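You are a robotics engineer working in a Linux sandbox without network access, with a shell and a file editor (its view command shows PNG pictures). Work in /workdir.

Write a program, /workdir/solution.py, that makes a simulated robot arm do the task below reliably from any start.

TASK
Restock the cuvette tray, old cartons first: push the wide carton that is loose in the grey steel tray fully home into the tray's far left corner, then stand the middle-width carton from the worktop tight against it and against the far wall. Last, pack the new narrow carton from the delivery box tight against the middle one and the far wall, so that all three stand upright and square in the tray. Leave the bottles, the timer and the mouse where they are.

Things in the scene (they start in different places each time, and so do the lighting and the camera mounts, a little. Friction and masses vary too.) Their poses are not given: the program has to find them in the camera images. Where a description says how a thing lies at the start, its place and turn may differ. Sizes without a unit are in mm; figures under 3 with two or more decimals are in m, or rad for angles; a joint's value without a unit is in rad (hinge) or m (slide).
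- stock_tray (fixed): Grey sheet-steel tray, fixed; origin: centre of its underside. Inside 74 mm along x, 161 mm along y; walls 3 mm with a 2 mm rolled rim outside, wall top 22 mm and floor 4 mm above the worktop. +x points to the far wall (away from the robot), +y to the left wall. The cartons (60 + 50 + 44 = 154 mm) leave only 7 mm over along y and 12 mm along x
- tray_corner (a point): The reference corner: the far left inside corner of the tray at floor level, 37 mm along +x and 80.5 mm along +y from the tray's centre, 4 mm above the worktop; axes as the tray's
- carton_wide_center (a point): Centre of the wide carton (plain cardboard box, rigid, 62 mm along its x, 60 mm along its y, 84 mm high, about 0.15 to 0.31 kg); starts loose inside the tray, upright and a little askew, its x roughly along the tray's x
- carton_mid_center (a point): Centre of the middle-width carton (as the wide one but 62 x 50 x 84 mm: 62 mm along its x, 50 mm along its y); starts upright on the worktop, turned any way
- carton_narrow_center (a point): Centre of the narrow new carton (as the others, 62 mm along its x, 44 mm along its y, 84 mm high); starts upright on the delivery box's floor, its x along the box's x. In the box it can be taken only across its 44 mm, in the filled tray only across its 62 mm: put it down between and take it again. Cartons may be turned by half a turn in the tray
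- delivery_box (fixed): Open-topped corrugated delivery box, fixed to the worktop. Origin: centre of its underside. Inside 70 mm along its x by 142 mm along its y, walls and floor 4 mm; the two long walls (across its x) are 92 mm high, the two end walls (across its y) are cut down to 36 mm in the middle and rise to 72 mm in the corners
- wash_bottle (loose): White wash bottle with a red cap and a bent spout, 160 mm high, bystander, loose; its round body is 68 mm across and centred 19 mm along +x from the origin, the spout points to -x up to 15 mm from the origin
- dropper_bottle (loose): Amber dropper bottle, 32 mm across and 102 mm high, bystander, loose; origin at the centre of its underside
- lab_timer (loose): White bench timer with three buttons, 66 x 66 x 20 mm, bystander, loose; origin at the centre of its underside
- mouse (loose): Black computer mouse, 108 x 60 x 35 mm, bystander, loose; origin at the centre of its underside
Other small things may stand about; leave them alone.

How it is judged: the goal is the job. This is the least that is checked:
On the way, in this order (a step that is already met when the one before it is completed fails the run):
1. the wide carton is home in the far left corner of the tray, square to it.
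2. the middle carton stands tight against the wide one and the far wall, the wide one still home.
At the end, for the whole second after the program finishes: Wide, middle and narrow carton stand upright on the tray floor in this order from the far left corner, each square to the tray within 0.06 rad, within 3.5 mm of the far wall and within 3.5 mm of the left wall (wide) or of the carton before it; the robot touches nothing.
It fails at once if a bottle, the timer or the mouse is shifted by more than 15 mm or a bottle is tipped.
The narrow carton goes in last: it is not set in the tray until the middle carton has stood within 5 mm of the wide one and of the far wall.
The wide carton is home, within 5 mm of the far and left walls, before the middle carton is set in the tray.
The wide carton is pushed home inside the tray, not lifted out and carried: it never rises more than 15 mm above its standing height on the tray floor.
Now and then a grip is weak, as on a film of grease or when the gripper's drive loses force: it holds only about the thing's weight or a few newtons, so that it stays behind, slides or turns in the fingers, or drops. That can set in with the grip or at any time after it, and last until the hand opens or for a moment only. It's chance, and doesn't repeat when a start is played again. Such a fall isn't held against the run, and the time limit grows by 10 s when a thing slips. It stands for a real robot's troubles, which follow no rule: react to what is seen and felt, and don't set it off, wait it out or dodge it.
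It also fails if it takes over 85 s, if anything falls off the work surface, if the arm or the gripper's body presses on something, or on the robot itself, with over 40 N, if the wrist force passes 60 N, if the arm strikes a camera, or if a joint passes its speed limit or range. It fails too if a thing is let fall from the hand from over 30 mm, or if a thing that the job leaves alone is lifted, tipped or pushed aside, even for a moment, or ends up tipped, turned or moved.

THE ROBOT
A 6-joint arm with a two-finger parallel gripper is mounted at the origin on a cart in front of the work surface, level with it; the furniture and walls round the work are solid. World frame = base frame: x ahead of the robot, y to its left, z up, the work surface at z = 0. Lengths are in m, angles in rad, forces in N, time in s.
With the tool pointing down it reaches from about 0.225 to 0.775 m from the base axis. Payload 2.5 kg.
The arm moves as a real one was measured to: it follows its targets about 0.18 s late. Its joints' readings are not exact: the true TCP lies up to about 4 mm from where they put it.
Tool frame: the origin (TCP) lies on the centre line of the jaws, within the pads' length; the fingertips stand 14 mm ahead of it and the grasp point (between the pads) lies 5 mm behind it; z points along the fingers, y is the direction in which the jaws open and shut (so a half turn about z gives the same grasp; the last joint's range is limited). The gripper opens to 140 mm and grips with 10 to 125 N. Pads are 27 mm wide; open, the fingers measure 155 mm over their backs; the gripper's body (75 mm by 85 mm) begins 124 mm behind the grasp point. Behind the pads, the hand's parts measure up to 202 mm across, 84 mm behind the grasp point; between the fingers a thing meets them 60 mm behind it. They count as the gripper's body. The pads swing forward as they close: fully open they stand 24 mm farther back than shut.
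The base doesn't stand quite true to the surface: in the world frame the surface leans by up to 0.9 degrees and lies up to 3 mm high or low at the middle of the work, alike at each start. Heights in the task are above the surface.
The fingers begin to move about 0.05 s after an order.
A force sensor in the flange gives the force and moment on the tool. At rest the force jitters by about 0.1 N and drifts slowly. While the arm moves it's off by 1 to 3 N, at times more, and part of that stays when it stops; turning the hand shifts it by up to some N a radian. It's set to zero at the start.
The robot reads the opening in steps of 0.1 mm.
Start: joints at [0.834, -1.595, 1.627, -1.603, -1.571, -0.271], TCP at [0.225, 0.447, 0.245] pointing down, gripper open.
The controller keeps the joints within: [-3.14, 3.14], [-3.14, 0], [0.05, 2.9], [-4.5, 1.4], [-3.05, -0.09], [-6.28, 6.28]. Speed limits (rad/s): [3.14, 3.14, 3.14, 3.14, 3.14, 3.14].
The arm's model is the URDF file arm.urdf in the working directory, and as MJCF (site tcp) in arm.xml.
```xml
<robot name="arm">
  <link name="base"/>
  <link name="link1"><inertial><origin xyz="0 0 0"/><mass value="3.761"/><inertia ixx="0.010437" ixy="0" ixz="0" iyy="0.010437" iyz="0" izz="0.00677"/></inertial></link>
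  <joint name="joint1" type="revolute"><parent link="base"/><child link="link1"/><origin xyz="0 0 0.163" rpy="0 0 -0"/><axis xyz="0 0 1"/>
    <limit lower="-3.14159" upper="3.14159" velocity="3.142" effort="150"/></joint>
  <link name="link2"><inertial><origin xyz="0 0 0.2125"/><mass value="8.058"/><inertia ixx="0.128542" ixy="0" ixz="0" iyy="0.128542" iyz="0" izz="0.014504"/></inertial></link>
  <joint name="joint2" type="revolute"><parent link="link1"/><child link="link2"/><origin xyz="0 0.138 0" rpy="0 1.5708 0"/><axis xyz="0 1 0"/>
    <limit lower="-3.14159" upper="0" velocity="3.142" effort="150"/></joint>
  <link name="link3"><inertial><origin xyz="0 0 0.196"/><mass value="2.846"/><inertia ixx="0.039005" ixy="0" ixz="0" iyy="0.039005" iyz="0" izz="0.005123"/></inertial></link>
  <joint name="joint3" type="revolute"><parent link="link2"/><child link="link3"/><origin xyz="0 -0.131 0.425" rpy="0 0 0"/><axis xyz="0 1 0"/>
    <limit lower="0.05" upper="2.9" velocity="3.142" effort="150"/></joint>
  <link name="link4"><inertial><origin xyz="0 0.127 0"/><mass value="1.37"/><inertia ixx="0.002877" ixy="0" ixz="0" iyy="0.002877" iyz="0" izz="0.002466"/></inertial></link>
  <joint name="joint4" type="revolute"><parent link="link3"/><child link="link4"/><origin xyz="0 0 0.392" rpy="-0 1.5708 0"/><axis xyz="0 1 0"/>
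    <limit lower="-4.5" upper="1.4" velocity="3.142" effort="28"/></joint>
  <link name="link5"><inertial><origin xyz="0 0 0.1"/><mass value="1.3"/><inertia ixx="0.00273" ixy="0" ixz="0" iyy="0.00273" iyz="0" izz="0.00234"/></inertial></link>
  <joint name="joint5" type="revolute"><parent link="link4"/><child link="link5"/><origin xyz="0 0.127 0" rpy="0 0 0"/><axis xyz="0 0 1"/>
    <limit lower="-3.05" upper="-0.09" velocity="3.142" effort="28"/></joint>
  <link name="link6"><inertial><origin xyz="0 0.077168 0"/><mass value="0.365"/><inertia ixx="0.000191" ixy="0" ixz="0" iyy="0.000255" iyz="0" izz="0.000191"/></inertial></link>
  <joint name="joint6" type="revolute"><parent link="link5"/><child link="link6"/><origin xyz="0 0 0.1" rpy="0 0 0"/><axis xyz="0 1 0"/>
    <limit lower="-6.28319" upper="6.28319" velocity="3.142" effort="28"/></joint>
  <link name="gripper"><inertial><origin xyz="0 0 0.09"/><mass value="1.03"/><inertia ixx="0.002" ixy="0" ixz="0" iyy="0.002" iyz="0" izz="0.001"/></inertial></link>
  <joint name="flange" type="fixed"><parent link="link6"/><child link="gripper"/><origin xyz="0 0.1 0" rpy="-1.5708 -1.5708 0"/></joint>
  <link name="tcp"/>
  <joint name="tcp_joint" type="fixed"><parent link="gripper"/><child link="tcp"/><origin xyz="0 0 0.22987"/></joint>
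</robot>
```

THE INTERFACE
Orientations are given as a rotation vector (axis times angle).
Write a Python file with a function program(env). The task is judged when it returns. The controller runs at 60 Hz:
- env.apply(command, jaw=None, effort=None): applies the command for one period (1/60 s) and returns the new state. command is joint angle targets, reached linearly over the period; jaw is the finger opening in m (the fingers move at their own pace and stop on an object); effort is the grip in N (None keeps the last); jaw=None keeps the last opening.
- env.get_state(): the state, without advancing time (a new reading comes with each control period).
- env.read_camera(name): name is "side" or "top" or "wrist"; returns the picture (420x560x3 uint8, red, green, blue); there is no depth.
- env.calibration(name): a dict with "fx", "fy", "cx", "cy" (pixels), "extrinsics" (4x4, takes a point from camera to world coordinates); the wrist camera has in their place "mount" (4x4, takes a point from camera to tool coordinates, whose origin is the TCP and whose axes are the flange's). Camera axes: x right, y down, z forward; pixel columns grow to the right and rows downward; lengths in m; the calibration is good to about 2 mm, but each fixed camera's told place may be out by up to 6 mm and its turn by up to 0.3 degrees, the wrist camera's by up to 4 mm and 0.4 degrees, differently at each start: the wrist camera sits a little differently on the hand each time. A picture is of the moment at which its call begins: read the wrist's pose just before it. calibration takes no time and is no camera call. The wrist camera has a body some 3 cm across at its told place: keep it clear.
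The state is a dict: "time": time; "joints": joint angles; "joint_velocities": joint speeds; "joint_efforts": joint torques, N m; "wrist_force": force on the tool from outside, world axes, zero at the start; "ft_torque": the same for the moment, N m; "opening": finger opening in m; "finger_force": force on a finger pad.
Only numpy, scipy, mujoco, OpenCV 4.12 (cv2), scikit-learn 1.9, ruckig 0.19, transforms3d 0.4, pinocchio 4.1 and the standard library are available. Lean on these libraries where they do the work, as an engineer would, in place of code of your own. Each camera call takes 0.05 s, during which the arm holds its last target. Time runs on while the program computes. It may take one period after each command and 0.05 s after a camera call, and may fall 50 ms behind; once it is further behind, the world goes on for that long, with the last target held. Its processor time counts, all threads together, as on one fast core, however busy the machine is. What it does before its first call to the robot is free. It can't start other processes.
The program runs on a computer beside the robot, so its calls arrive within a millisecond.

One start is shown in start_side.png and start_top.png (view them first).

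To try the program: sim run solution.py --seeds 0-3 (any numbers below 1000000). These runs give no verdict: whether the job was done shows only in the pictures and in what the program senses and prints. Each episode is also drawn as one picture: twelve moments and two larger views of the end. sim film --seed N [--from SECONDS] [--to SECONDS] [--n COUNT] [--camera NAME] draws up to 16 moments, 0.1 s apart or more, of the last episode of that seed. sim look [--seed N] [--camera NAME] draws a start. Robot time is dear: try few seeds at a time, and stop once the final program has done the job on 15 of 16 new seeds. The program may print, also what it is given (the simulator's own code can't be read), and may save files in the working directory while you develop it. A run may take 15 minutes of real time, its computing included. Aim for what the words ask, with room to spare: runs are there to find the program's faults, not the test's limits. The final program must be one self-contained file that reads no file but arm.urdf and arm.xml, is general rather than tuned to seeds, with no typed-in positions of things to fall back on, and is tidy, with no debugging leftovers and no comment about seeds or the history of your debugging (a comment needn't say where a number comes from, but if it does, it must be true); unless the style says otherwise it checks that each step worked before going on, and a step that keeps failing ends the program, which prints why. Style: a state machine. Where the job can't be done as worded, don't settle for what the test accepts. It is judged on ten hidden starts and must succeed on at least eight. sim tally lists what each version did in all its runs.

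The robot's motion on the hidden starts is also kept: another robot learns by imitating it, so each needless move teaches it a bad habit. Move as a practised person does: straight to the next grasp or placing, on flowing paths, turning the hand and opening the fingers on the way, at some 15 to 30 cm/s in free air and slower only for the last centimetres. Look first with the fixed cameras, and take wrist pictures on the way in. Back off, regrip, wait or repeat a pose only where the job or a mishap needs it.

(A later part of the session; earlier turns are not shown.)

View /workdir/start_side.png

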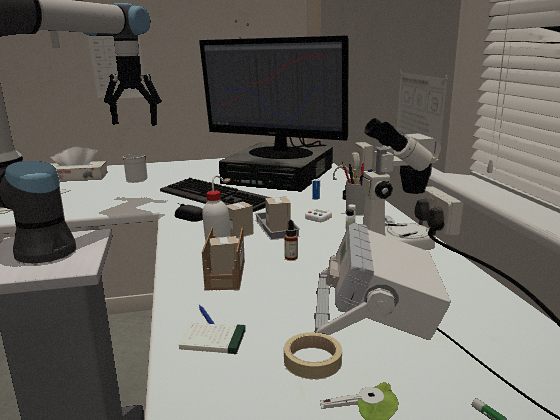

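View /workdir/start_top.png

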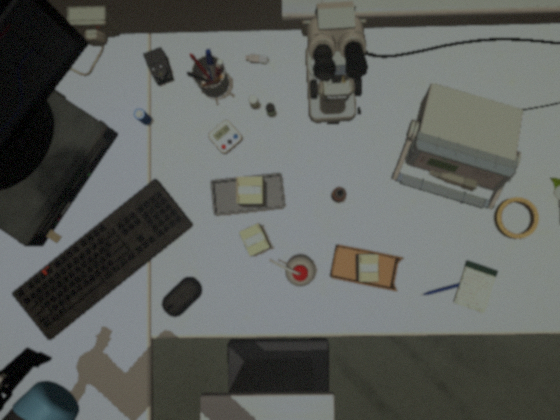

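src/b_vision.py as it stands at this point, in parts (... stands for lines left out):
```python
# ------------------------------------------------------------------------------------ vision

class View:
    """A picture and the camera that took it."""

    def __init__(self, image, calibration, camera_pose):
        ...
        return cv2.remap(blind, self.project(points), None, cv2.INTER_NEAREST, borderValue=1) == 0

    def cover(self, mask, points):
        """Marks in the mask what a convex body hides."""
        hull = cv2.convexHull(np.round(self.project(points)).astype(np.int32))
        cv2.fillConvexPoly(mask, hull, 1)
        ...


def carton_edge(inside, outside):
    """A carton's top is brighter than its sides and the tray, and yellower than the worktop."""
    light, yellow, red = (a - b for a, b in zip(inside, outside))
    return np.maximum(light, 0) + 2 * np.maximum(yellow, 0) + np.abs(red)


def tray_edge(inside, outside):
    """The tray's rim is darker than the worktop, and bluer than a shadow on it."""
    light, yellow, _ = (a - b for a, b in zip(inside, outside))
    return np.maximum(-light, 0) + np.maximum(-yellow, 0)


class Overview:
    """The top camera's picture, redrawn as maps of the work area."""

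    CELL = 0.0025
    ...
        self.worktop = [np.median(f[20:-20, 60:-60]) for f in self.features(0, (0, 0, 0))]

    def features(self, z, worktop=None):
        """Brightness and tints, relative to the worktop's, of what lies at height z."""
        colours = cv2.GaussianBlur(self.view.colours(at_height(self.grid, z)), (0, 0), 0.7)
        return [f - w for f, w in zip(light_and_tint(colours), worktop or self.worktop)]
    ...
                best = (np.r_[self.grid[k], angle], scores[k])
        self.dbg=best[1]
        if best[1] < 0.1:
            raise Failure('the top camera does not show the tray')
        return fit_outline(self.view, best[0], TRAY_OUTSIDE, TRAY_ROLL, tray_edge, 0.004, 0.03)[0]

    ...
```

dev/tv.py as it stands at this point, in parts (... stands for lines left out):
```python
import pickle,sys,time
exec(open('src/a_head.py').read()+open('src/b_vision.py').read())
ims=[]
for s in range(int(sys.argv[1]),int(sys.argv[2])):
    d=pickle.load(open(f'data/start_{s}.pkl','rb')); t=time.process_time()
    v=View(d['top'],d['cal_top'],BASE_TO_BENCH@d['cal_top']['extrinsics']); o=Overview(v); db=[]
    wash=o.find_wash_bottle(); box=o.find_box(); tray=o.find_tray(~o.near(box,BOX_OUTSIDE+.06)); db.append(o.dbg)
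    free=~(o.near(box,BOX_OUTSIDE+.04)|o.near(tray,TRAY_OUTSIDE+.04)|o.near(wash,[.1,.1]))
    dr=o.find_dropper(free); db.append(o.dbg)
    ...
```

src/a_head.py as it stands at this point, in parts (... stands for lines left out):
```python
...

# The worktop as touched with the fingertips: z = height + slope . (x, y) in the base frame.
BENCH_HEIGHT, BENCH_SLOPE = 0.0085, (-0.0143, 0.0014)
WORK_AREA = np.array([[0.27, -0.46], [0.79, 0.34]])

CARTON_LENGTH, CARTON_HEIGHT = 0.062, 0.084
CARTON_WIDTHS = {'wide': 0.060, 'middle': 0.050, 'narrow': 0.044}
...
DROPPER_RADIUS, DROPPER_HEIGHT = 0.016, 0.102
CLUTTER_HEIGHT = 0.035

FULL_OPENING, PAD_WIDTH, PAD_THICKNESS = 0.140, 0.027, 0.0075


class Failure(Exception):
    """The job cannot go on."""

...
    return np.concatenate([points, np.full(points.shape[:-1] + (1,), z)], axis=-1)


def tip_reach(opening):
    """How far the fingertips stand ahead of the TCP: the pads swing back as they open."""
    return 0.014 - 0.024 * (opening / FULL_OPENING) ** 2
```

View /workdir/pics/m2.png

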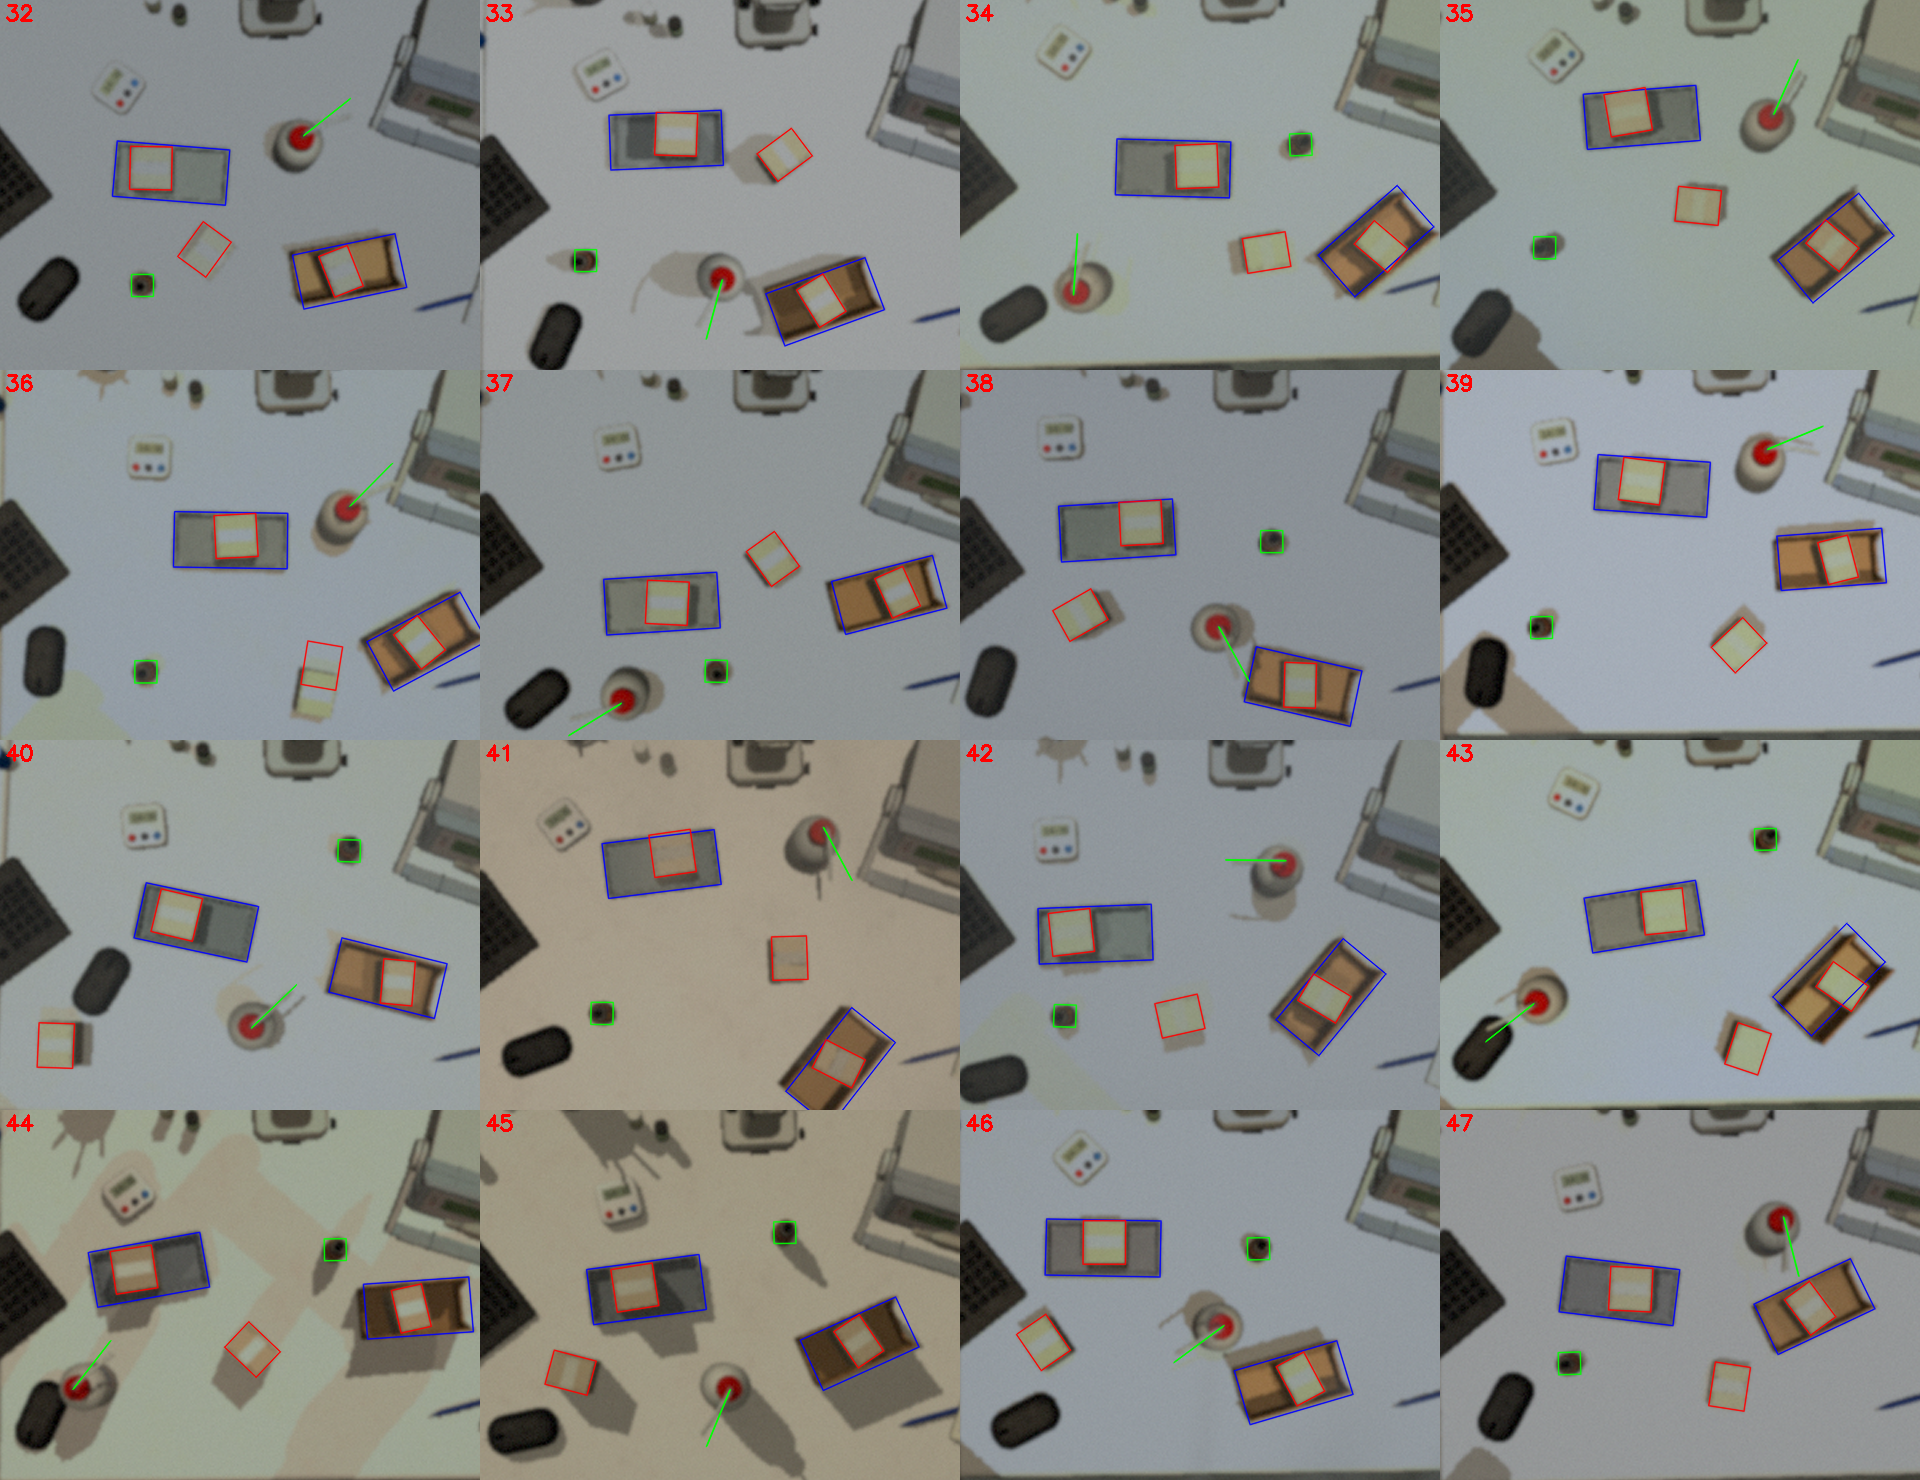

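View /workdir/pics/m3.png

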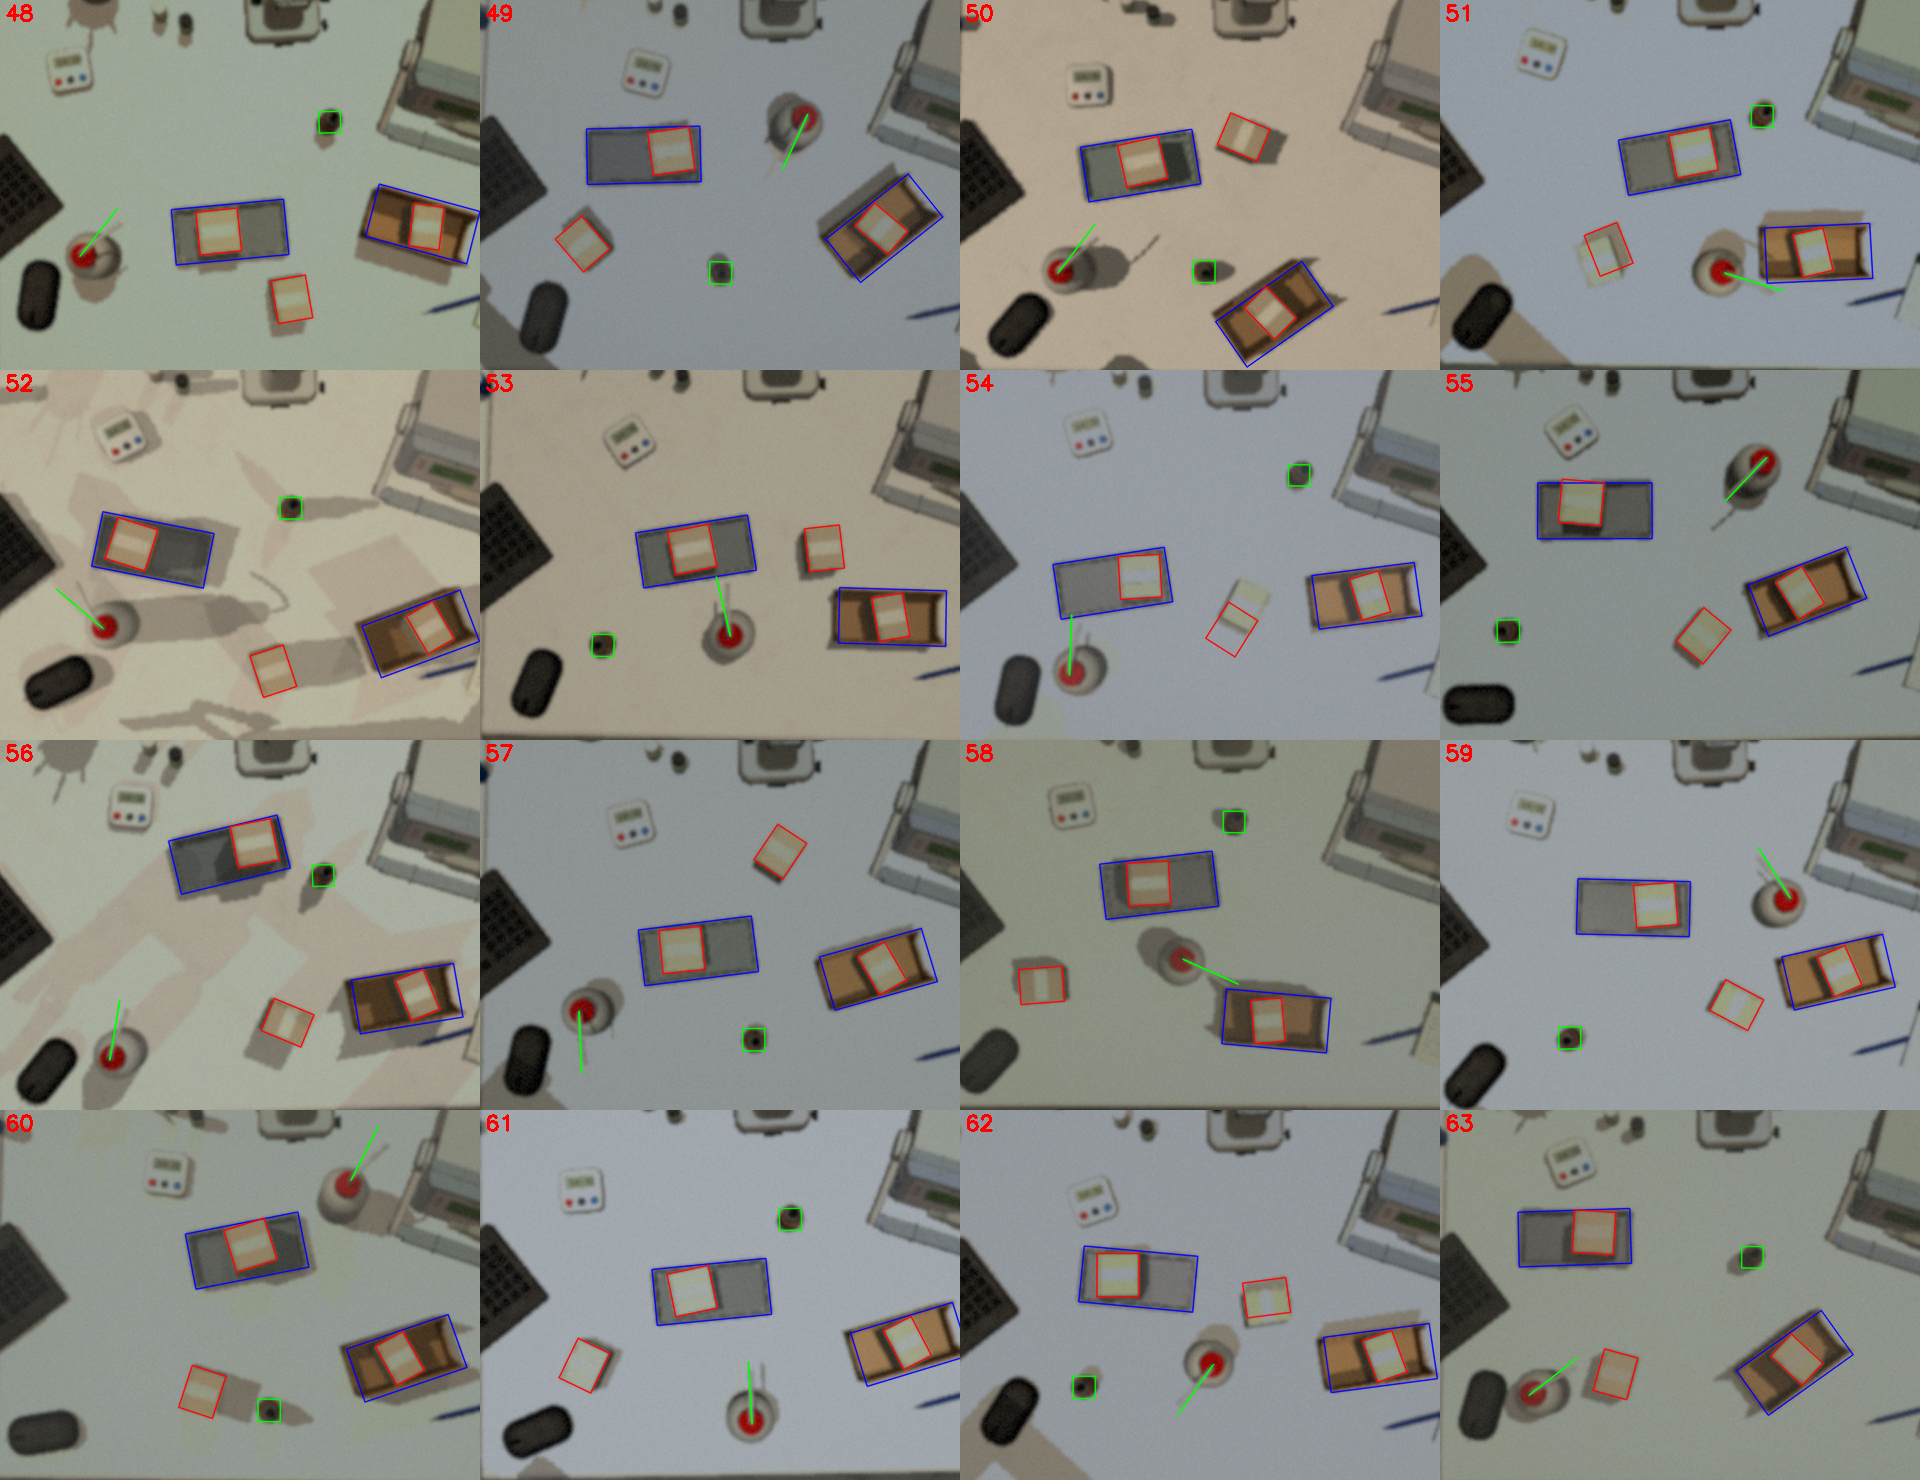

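```bash
cd /workdir; cat > src/b_vision.py <<'E'

# ------------------------------------------------------------------------------------ vision

class View:
    """A picture and the camera that took it."""

    def __init__(self, image, calibration, camera_pose):
        lens = np.array([[calibration['fx'], 0, calibration['cx']],
                         [0, calibration['fy'], calibration['cy']], [0, 0, 1]])
        red, green, blue = cv2.split(cv2.log(image.astype(np.float32) + 12))
        self.tones = cv2.merge([(red + green + blue) / 3, (red + green) / 2 - blue, red - green])
        self.matrix = lens @ np.linalg.inv(camera_pose)[:3]
        self.eye, self.focal = camera_pose[:3, 3], calibration['fx']
        self.blind = np.zeros(image.shape[:2], np.uint8)

    def project(self, points):
        rays = points @ self.matrix[:, :3].T + self.matrix[:, 3]
        return (rays[..., :2] / np.maximum(rays[..., 2:], 1e-3)).astype(np.float32)

    def sample(self, points):
        """Log brightness, yellowness and redness at a two-dimensional array of points."""
        return cv2.split(cv2.remap(self.tones, self.project(points), None, cv2.INTER_LINEAR,
                                   borderMode=cv2.BORDER_REPLICATE))

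    def chart(self, spot, z, cell, counts, blind):
        """The tones at height z on a grid centred on the spot, and where they can be seen."""
        plane = np.array([[*turned([0, cell], spot[2]), 0, 0], [*turned([cell, 0], spot[2]), 0, 0],
                          [*to_bench(spot, -cell * counts), z, 1]])
        warp = (self.matrix @ plane.T, tuple(2 * counts[::-1] + 1))
        tones = cv2.warpPerspective(self.tones, *warp, flags=cv2.WARP_INVERSE_MAP | cv2.INTER_LINEAR)
        hidden = cv2.warpPerspective(blind, *warp, flags=cv2.WARP_INVERSE_MAP, borderValue=1)
        return cv2.split(tones), hidden == 0

    def cover(self, mask, points):
        """Marks in the mask what a convex body hides."""
        hull = cv2.convexHull(np.round(self.project(points)).astype(np.int32))
        cv2.fillConvexPoly(mask, hull, 1)
        cv2.polylines(mask, [hull], True, 1, 5)


def carton_edge(light, yellow, red):
    """A carton's top is brighter than its sides and the tray, and yellower than the worktop."""
    return np.maximum(light, 0) + 2 * np.maximum(yellow, 0) + np.abs(red)


def tray_edge(light, yellow, _):
    """The tray's rim is darker than the worktop, and bluer than a shadow on it."""
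    return np.maximum(-light, 0) + np.maximum(-yellow, 0)


def box_edge(_, yellow, red):
    """The delivery box is browner than anything round it."""
    return np.maximum(yellow + red, 0)


def summit(scores, k):
    """Where the peak at index k lies between the samples."""
    if k in (0, len(scores) - 1):
        return k
    before, at, after = scores[k - 1:k + 2]
    return k + 0.5 * (before - after) / min(before - 2 * at + after, -1e-9)


@dataclass
class Fit:
    spot: np.ndarray
    score: float
    sides: np.ndarray       # edge strength of the +x, -x, +y and -y side; NaN where hidden

    @property
    def sure(self):
        """Whether clear edges fix the spot along both axes."""
        return all(np.any(pair > CLEAR_EDGE) for pair in self.sides.reshape(2, 2))


def match_outline(view, spot, size, z, edge, reach, blind):
    """Shifts a level rectangle, by up to reach, onto the edges in the picture."""
    cell = np.linalg.norm(view.eye - at_height(spot[:2], z)) / view.focal
    half, spans = size / 2 / cell, np.ceil(np.broadcast_to(reach, 2) / cell).astype(int)
    counts = spans + half.astype(int) + 3
    tones, seen = view.chart(spot, z, cell, counts, blind)
    shifts = np.mgrid[-spans[0]:spans[0] + 1, -spans[1]:spans[1] + 1] + counts[:, None, None]
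    sides, shares = [], []
    for axis in (0, 1):
        length = 2 * int(0.88 * half[1 - axis]) + 1
        window = (1, length) if axis else (length, 1)
        slopes = [cv2.Sobel(tone, -1, axis, 1 - axis, ksize=1) for tone in tones]
        share = cv2.blur(seen.astype(np.float32), window)
        for sign in (1, -1):
            strength = np.log1p(edge(*(-sign * slope for slope in slopes)) / 0.08)
            line = cv2.blur(np.where(seen, strength, UNSEEN_EDGE).astype(np.float32), window)
            where = shifts.astype(np.float32)
            where[axis] += sign * half[axis]
            sides.append(cv2.remap(line, where[1], where[0], cv2.INTER_CUBIC))
            shares.append(cv2.remap(share, where[1], where[0], cv2.INTER_NEAREST))
    scores = np.sqrt(np.maximum(sides, 0)).mean(axis=0)
    i, j = np.unravel_index(np.argmax(scores), scores.shape)
    shift = (np.array([summit(scores[:, j], i), summit(scores[i], j)]) - spans) * cell
    side, share = np.array(sides)[:, i, j], np.array(shares)[:, i, j]
    visible = np.where(share > 0.25, (side - UNSEEN_EDGE * (1 - share)) / np.maximum(share, 0.25), np.nan)
    return Fit(np.r_[to_bench(spot, shift), spot[2]], scores[i, j], visible)


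def fit_outline(view, spot, size, z, edge, reach, swing, blind=None):
    """Shifts and turns a level rectangle, by up to reach and swing, onto the edges in the picture."""
    blind = view.blind if blind is None else blind
    pixel = np.linalg.norm(view.eye - at_height(spot[:2], z)) / view.focal
    coarse = 3 * pixel / size.max()
    for span, half, step in ((reach, swing, coarse), (2 * pixel, 0.7 * coarse, coarse / 3)):
        count = int(round(half / step))
        fits = [match_outline(view, spot + [0, 0, k * step], size, z, edge, span, blind)
                for k in range(-count, count + 1)]
        scores = [fit.score for fit in fits]
        k = int(np.argmax(scores))
        spot = fits[k].spot + [0, 0, (summit(scores, k) - k) * step]
    return Fit(spot, scores[k], fits[k].sides)


class Overview:
    """The top camera's picture, redrawn as maps of the work area."""

    def __init__(self, view):
        self.view = view
        self.worktop = [np.median(tone[20:-20, 60:-60]) for tone in view.sample(at_height(GRID, 0))]

    def tones(self, z):
        """Brightness and tints, relative to the worktop's, of what lies at height z."""
        return [cv2.GaussianBlur(tone, (0, 0), 0.7) - plain
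                for tone, plain in zip(self.view.sample(at_height(GRID, z)), self.worktop)]

    def find_patch(self, what, likeness, least, size, angles=(0,), allowed=True):
        """The spot of the rectangle that stands out most from its surround."""
        rim = 0.008
        count = int((np.hypot(*size) / 2 + 2 * rim) / CELL)
        cells = np.moveaxis(np.mgrid[-count:count + 1, -count:count + 1], 0, -1) * CELL
        spot = None
        for angle in angles:
            beyond = (np.abs(turned(cells, -angle)) - np.asarray(size) / 2).max(axis=-1)
            inside = np.clip(0.5 - beyond / CELL, 0, 1)
            around = np.clip(0.5 - (beyond - rim) / CELL, 0, 1) - inside
            kernel = (inside / inside.sum() - around / around.sum()).astype(np.float32)
            contrast = np.where(allowed, cv2.filter2D(likeness, -1, kernel), 0)
            k = np.unravel_index(np.argmax(contrast), contrast.shape)
            if contrast[k] > least:
                spot, least = np.r_[GRID[k], angle], contrast[k]
        if spot is None:
            raise Failure(f'the top camera does not show the {what}')
        return spot

    def find_wash_bottle(self):
        """The spot of its red cap, turned the way the spout points."""
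        redness = np.clip(self.tones(WASH_HEIGHT - 0.005)[2], 0, 1.5)
        spot = self.find_patch('wash bottle', closed(redness, 0.012), 0.2, [1.8 * CAP_RADIUS] * 2)
        angles = np.arange(0, 2 * np.pi, 0.05)
        radii = np.linspace(0.006, 0.06, 28)
        heights = np.interp(radii, [0, 0.015, 0.06], [0.185, 0.195, 0.18])
        left, middle, right = (np.array(self.view.sample(np.array([
            np.c_[spot[:2] + turned(np.c_[radii, np.full_like(radii, side)], angle), heights]
            for angle in angles]))) for side in (-0.007, 0, 0.007))
        ridge = np.minimum(np.abs(middle - left), np.abs(middle - right))
        ridge *= (middle - left) * (middle - right) > 0
        notch = np.maximum(middle[2].max(axis=0) - middle[2], 0)[:, radii < 0.8 * CAP_RADIUS]
        spot[2] = angles[np.argmax(ridge.sum(axis=0).mean(axis=1) + 0.3 * notch.mean(axis=1))]
        return spot

    def find_dropper(self, allowed):
        light, _, red = self.tones(0.6 * DROPPER_HEIGHT)
        amber = np.clip(-light, 0, 0.8) + 2 * np.clip(red, 0, 0.4)
        return self.find_patch('dropper bottle', amber, 0.3, [1.8 * DROPPER_RADIUS] * 2, allowed=allowed)

    def find_box(self):
        _, yellow, red = self.tones(BOX_HEIGHT / 2)
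        brown = closed(np.clip(yellow + red, 0, 1), 0.03)
        spot = self.find_patch('delivery box', brown, 0.05, BOX_OUTSIDE + 0.004, np.arange(-1.55, 1.55, 0.1))
        return fit_outline(self.view, spot, BOX_OUTSIDE + 0.004, BOX_HEIGHT / 2, box_edge, 0.02, 0.1).spot

    def find_tray(self, box):
        blind = self.view.blind.copy()
        self.view.cover(blind, prism(box, BOX_OUTSIDE, 0, BOX_HEIGHT))
        middle = np.r_[WORK_AREA.mean(axis=0), 0]
        fit = fit_outline(self.view, middle, TRAY_OUTSIDE, TRAY_ROLL, tray_edge, (0.2, 0.25), 0.6, blind)
        if not np.all(fit.sides > 0.4):
            raise Failure('the top camera does not show the tray')
        self.dbg=fit
        return fit.spot

    def find_contained(self, name, holder, floor):
        """The carton that stands in the tray or in the box."""
        carton = Carton(name, holder, floor)
        fit = fit_outline(self.view, holder, carton.size, carton.top, carton_edge, (0.012, 0.055), 0.25)
        if not fit.sure:
            raise Failure(f'the top camera does not show the {name} carton')
        carton.spot = fit.spot
        self.dbg=fit
        return carton

    def find_loose(self, name, allowed):
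        """The carton that stands on the worktop."""
        carton = Carton(name, None)
        light, yellow, _ = self.tones(carton.top)
        tan = np.clip(yellow, 0, 0.2) * np.clip((light + 0.45) / 0.25, 0, 1)
        angles = np.arange(0, np.pi, 0.4)
        spot = self.find_patch(f'{name} carton', closed(tan, 0.02), 0.02, carton.size, angles, allowed)
        fit = fit_outline(self.view, spot, carton.size, carton.top, carton_edge, 0.025, np.pi / 2)
        carton.spot = fit.spot
        self.dbg=fit
        return carton


def closed(chart, gap):
    """The map with its dips narrower than gap filled in."""
    disc = cv2.getStructuringElement(cv2.MORPH_ELLIPSE, (int(gap / CELL) | 1,) * 2)
    return cv2.morphologyEx(chart, cv2.MORPH_CLOSE, disc)

E
python - <<'E'
s=open('src/a_head.py').read()
s=s.replace('''WORK_AREA = np.array([[0.27, -0.46], [0.79, 0.34]])
''','''WORK_AREA, CELL = np.array([[0.27, -0.46], [0.79, 0.34]]), 0.0025
GRID = np.stack(np.meshgrid(*(np.arange(*ends, CELL) for ends in WORK_AREA.T), indexing='ij'), axis=-1)
''').replace('''PAD_THICKNESS = 0.140, 0.027, 0.0075
''','''PAD_THICKNESS = 0.140, 0.027, 0.0075

CLEAR_EDGE, UNSEEN_EDGE = 0.7, 0.5
''').replace('''def tip_reach''','''def prism(spot, size, bottom, top):
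    return np.vstack([at_height(corners(spot, size), z) for z in (bottom, top)])


def within(spot, size, points=GRID):
    return np.all(np.abs(to_local(spot, points)) < np.asarray(size) / 2, axis=-1)


def tip_reach''')
open('src/a_head.py','w').write(s)
s=open('dev/tv.py').read()
a=s.index("    wash=o.find");b=s.index("    K=1.6")
s=s[:a]+'''    wash=o.find_wash_bottle(); box=o.find_box(); tray=o.find_tray(box); db.append(o.dbg)
    free=~(within(box,BOX_OUTSIDE+.04)|within(tray,TRAY_OUTSIDE+.04)|within(wash,[.1,.1]))
    dr=o.find_dropper(free)
    w=o.find_contained('wide',tray,.004); db.append(o.dbg)
    n=o.find_contained('narrow',box,.004); db.append(o.dbg)
    m=o.find_loose('middle',free); db.append(o.dbg)
    print(s,'%.2f'%(time.process_time()-t),np.round([f.sides.min() for f in db],1),'w',(to_local(tray,w.spot[:2])*1e3).round(),round(w.spot[2]-tray[2],2),'n',(to_local(box,n.spot[:2])*1e3).round(),round(n.spot[2]-box[2],2), 'mid-wash',round(np.linalg.norm(m.spot[:2]-wash[:2])*1e3),'mid-drop',round(np.linalg.norm(m.spot[:2]-dr[:2])*1e3),(to_local(tray,dr[:2])*1e3).round())
    ALL[s]=dict(wash=wash,box=box,tray=tray,dr=dr,w=w.spot,n=n.spot,m=m.spot)
'''+s[b:]+"pickle.dump(ALL,open('data/survey.pkl','wb'))\n"
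s=s.replace("ims=[]","ims=[];ALL={}")
open('dev/tv.py','w').write(s)
E
python dev/tv.py 0 64
```

View /workdir/pics/m2.png

```text
0 0.33 [1.4 1.4 1.7 1.3] w [ 0. 23.] 0.06 n [  2. -15.] 0.14 mid-wash 343 mid-drop 207 [-214.  -81.]
1 0.33 [1.4 1.7 1.6 1.6] w [ -0. -16.] -0.04 n [2. 7.] 0.17 mid-wash 332 mid-drop 114 [-219.  -16.]
2 0.33 [0.5 1.9 1.7 1.6] w [-0. 11.] -0.11 n [3. 4.] 0.2 mid-wash 265 mid-drop 235 [-120. -131.]
3 0.40 [1.9 1.9 1.7 1.2] w [ -1. -13.] -0.09 n [ 5. 57.] 0.06 mid-wash 320 mid-drop 286 [-58. 212.]
4 0.33 [1.2 1.1 1.7 1.4] w [  1. -16.] -0.08 n [2. 7.] 0.17 mid-wash 202 mid-drop 353 [-111.  113.]
5 0.32 [1.5 1.8 1.6 1.3] w [ -1. -17.] -0.12 n [ 1. 10.] 0.22 mid-wash 223 mid-drop 172 [-166.    2.]
6 0.32 [1.3 1.3 1.7 1. ] w [-0. -3.] 0.02 n [-1. 11.] 0.16 mid-wash 270 mid-drop 302 [-84.  24.]
7 0.33 [1.3 1.7 1.8 1.5] w [-1. 19.] 0.08 n [12. 57.] 0.07 mid-wash 437 mid-drop 260 [-235.  -77.]
8 0.33 [1.2 1.6 1.8 1. ] w [  2. -16.] -0.04 n [ -2. -11.] 0.17 mid-wash 175 mid-drop 203 [  14. -221.]
9 0.33 [1.1 1.5 1.8 1.6] w [  2. -22.] 0.01 n [4. 7.] 0.2 mid-wash 198 mid-drop 381 [  -2. -146.]
10 0.32 [1.6 1.8 1.4 1.5] w [ -1. -36.] 0.07 n [-0.  5.] 0.22 mid-wash 126 mid-drop 257 [  68. -162.]
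11 0.33 [1.2 2.1 1.9 1.4] w [ 0. 24.] -0.09 n [-1. -8.] 0.2 mid-wash 290 mid-drop 343 [-21. 137.]
12 0.34 [1.  1.6 1.7 1.6] w [1. 5.] -0.05 n [ 2. -8.] 0.2 mid-wash 248 mid-drop 399 [  91. -125.]
13 0.38 [1.3 1.5 1.5 1.2] w [-0. -5.] 0.11 n [  3. -12.] 0.19 mid-wash 236 mid-drop 84 [-213.   68.]
14 0.34 [1.  1.9 1.5 1.6] w [-1. -5.] 0.05 n [-14. -42.] 0.03 mid-wash 432 mid-drop 173 [-252.  -65.]
15 0.34 [1.1 1.4 1.2 1.2] w [ -0. -34.] -0.05 n [-1. 12.] 0.22 mid-wash 308 mid-drop 162 [-202. -119.]
16 0.33 [1.4 1.6 1.8 1.4] w [-2. 25.] -0.08 n [2. 2.] 0.16 mid-wash 150 mid-drop 210 [  26. -279.]
17 0.34 [1.4 1.7 1.6 1.5] w [  0. -16.] 0.02 n [ 2. 11.] 0.14 mid-wash 227 mid-drop 369 [-132.  127.]
18 0.33 [1.6 1.6 1.5 1.6] w [-0. -3.] 0.02 n [  9. -33.] 0.02 mid-wash 132 mid-drop 234 [  55. -271.]
19 0.33 [1.6 1.9 1.2 1.6] w [-1.  7.] 0.01 n [-9. 55.] 0.03 mid-wash 305 mid-drop 198 [-175. -192.]
20 0.33 [0.7 2.2 1.7 1.1] w [ -2. -41.] 0.11 n [  4. -16.] 0.2 mid-wash 277 mid-drop 267 [-81. 185.]
21 0.35 [1.1 1.8 1.6 1.6] w [  0. -28.] -0.13 n [-1. -6.] 0.14 mid-wash 117 mid-drop 326 [ 111. -109.]
22 0.33 [1.1 1.5 2.  1.2] w [-1. 27.] 0.09 n [ 2. -6.] 0.22 mid-wash 259 mid-drop 368 [-126. -119.]
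23 0.41 [1.4 1.7 1.9 1.3] w [-2. 13.] -0.06 n [5. 6.] 0.19 mid-wash 463 mid-drop 253 [-158.  -27.]
24 0.38 [1.3 1.1 1.9 0.8] w [-1. 21.] 0.01 n [ 3. -4.] 0.19 mid-wash 295 mid-drop 146 [  90. -240.]
25 0.37 [1.1 1.8 1.8 1.2] w [ -3. -29.] 0.01 n [4. 6.] 0.19 mid-wash 194 mid-drop 372 [  68. -114.]
26 0.34 [1.6 1.9 1.6 1.6] w [ -3. -25.] 0.06 n [-1. 11.] 0.17 mid-wash 344 mid-drop 174 [-162.  -53.]
27 0.34 [1.4 2.  1.6 1.6] w [-2. 20.] 0.07 n [ 12. -45.] 0.05 mid-wash 202 mid-drop 397 [ -20. -275.]
28 0.34 [1.4 1.9 1.6 1.3] w [ -2. -20.] 0.1 n [  3. -12.] 0.15 mid-wash 272 mid-drop 222 [  29. -238.]
29 0.35 [1.8 2.  1.7 1.7] w [-1. 27.] -0.09 n [12. 59.] 0.02 mid-wash 331 mid-drop 176 [-152. -102.]
30 0.47 [1.4 1.9 1.9 1.2] w [-1. 24.] 0.12 n [  3. -10.] 0.17 mid-wash 278 mid-drop 162 [-143.   86.]
31 0.38 [1.1 1.4 1.6 1.5] w [  5. -44.] -0.06 n [ 4. -8.] 0.16 mid-wash 244 mid-drop 426 [  75. -116.]
32 0.33 [1.2 1.5 1.6 1. ] w [ 0. 26.] 0.05 n [ 2. 10.] 0.19 mid-wash 203 mid-drop 109 [-170.   26.]
33 0.33 [1.1 1.7 1.9 1.3] w [  0. -18.] -0.07 n [3. 4.] 0.21 mid-wash 198 mid-drop 328 [-176.  124.]
34 0.34 [1.3 1.8 1.6 1.1] w [ -0. -34.] 0.05 n [ 16. -43.] 0.07 mid-wash 269 mid-drop 164 [  36. -185.]
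35 0.34 [1.2 1.8 1.8 1.7] w [-0. 18.] 0.1 n [13. 57.] 0.02 mid-wash 152 mid-drop 230 [-185.  154.]
36 0.33 [1.3 1.7 1.7 1.4] w [ 0. -8.] 0.05 n [ 12. -32.] 0.02 mid-wash 259 mid-drop 247 [-198.  119.]
37 0.33 [1.3 1.3 1.8 1.5] w [ -0. -11.] -0.12 n [  1. -13.] 0.16 mid-wash 287 mid-drop 182 [-104.  -74.]
38 0.35 [1.  1.7 1.9 1.5] w [  1. -41.] -0.01 n [1. 4.] 0.19 mid-wash 193 mid-drop 290 [ -38. -223.]
39 0.45 [1.1 1.7 1.8 1.5] w [-2. 14.] -0.06 n [-2. -9.] 0.18 mid-wash 268 mid-drop 288 [-223.  146.]
40 0.34 [1.5 1.9 1.6 1.3] w [-1. 25.] -0.02 n [ -2. -13.] 0.17 mid-wash 274 mid-drop 500 [ 145. -196.]
41 0.33 [1.  1.1 0.9 1.1] w [  3. -19.] 0.02 n [15. 50.] -0.0 mid-wash 173 mid-drop 282 [-212.  111.]
42 0.33 [1.2 1.5 1.7 1.1] w [-2. 28.] 0.09 n [5. 9.] 0.15 mid-wash 252 mid-drop 167 [-121.   43.]
43 0.32 [1.6 1.5 1.8 1.7] w [ -1. -29.] -0.05 n [ 4. -7.] 0.17 mid-wash 302 mid-drop 307 [  82. -195.]
44 0.33 [1.5 1.9 1.9 1.3] w [-3. 16.] -0.03 n [0. 9.] 0.13 mid-wash 245 mid-drop 190 [ -24. -276.]
45 0.33 [1.3 1.7 1.8 1.4] w [-1. 13.] 0.02 n [ 2. -0.] 0.18 mid-wash 226 mid-drop 371 [  52. -214.]
46 0.33 [1.1 1.7 1.8 1.6] w [-1. -7.] 0.0 n [  2. -11.] 0.2 mid-wash 251 mid-drop 335 [  -6. -228.]
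47 0.33 [1.5 1.8 1.6 1.4] w [  1. -21.] 0.07 n [1. 8.] 0.17 mid-wash 235 mid-drop 231 [-115.   55.]
48 0.35 [1.4 1.9 1.9 1.6] w [ 1. 18.] 0.02 n [-3. -6.] 0.16 mid-wash 297 mid-drop 267 [ 149. -161.]
49 0.34 [1.2 2.  1.7 1.7] w [ -2. -44.] 0.12 n [3. 4.] 0.2 mid-wash 355 mid-drop 202 [-178. -111.]
50 0.33 [1.5 1.8 1.6 1.3] w [-1. -6.] 0.06 n [4. 4.] 0.18 mid-wash 319 mid-drop 203 [-172.  -68.]
51 0.34 [1.6 1.9 1.9 1.3] w [ -3. -17.] 0.01 n [0. 6.] 0.21 mid-wash 169 mid-drop 318 [  34. -128.]
52 0.32 [1.6 1.9 1.4 1.4] w [-2. 27.] -0.1 n [  3. -16.] 0.16 mid-wash 241 mid-drop 238 [  98. -189.]
53 0.33 [1.7 2.  1.8 1.2] w [-1.  3.] 0.04 n [0. 2.] 0.18 mid-wash 182 mid-drop 349 [-117.  154.]
54 0.43 [1.3 1.4 1.6 1. ] w [ -0. -44.] -0.09 n [-0. -5.] 0.17 mid-wash 262 mid-drop 211 [ 114. -301.]
55 0.34 [1.2 1.7 1.7 1.6] w [ 3. 16.] -0.1 n [ 2. 11.] 0.2 mid-wash 248 mid-drop 279 [-178.  124.]
56 0.33 [1.4 1.5 1.9 1.2] w [ -2. -36.] -0.04 n [  3. -16.] 0.19 mid-wash 248 mid-drop 224 [ -69. -126.]
57 0.34 [1.6 1.8 1.7 1.7] w [-0. 23.] -0.02 n [-0. -7.] 0.21 mid-wash 356 mid-drop 273 [-140.  -64.]
58 0.34 [1.4 1.8 1.6 1.4] w [-2. 16.] -0.06 n [ 1. 13.] 0.16 mid-wash 202 mid-drop 367 [  77. -119.]
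59 0.33 [1.4 1.5 1.8 1.4] w [ -1. -33.] 0.1 n [ 1. -2.] 0.15 mid-wash 159 mid-drop 246 [-196.   88.]
60 0.34 [1.3 1.9 1.9 1.6] w [ 0. -5.] 0.11 n [3. 6.] 0.19 mid-wash 344 mid-drop 99 [-235.   14.]
61 0.34 [1.6 1.5 1.7 1.1] w [-0. 28.] 0.11 n [2. 2.] 0.18 mid-wash 243 mid-drop 363 [  92. -124.]
62 0.34 [1.3 1.5 1.9 1.2] w [-2. 25.] 0.11 n [ 1. -7.] 0.18 mid-wash 113 mid-drop 283 [-163.   58.]
63 0.33 [1.3 1.8 1.5 1.6] w [ -2. -34.] -0.09 n [ 3. -4.] 0.15 mid-wash 112 mid-drop 265 [ -44. -265.]
```

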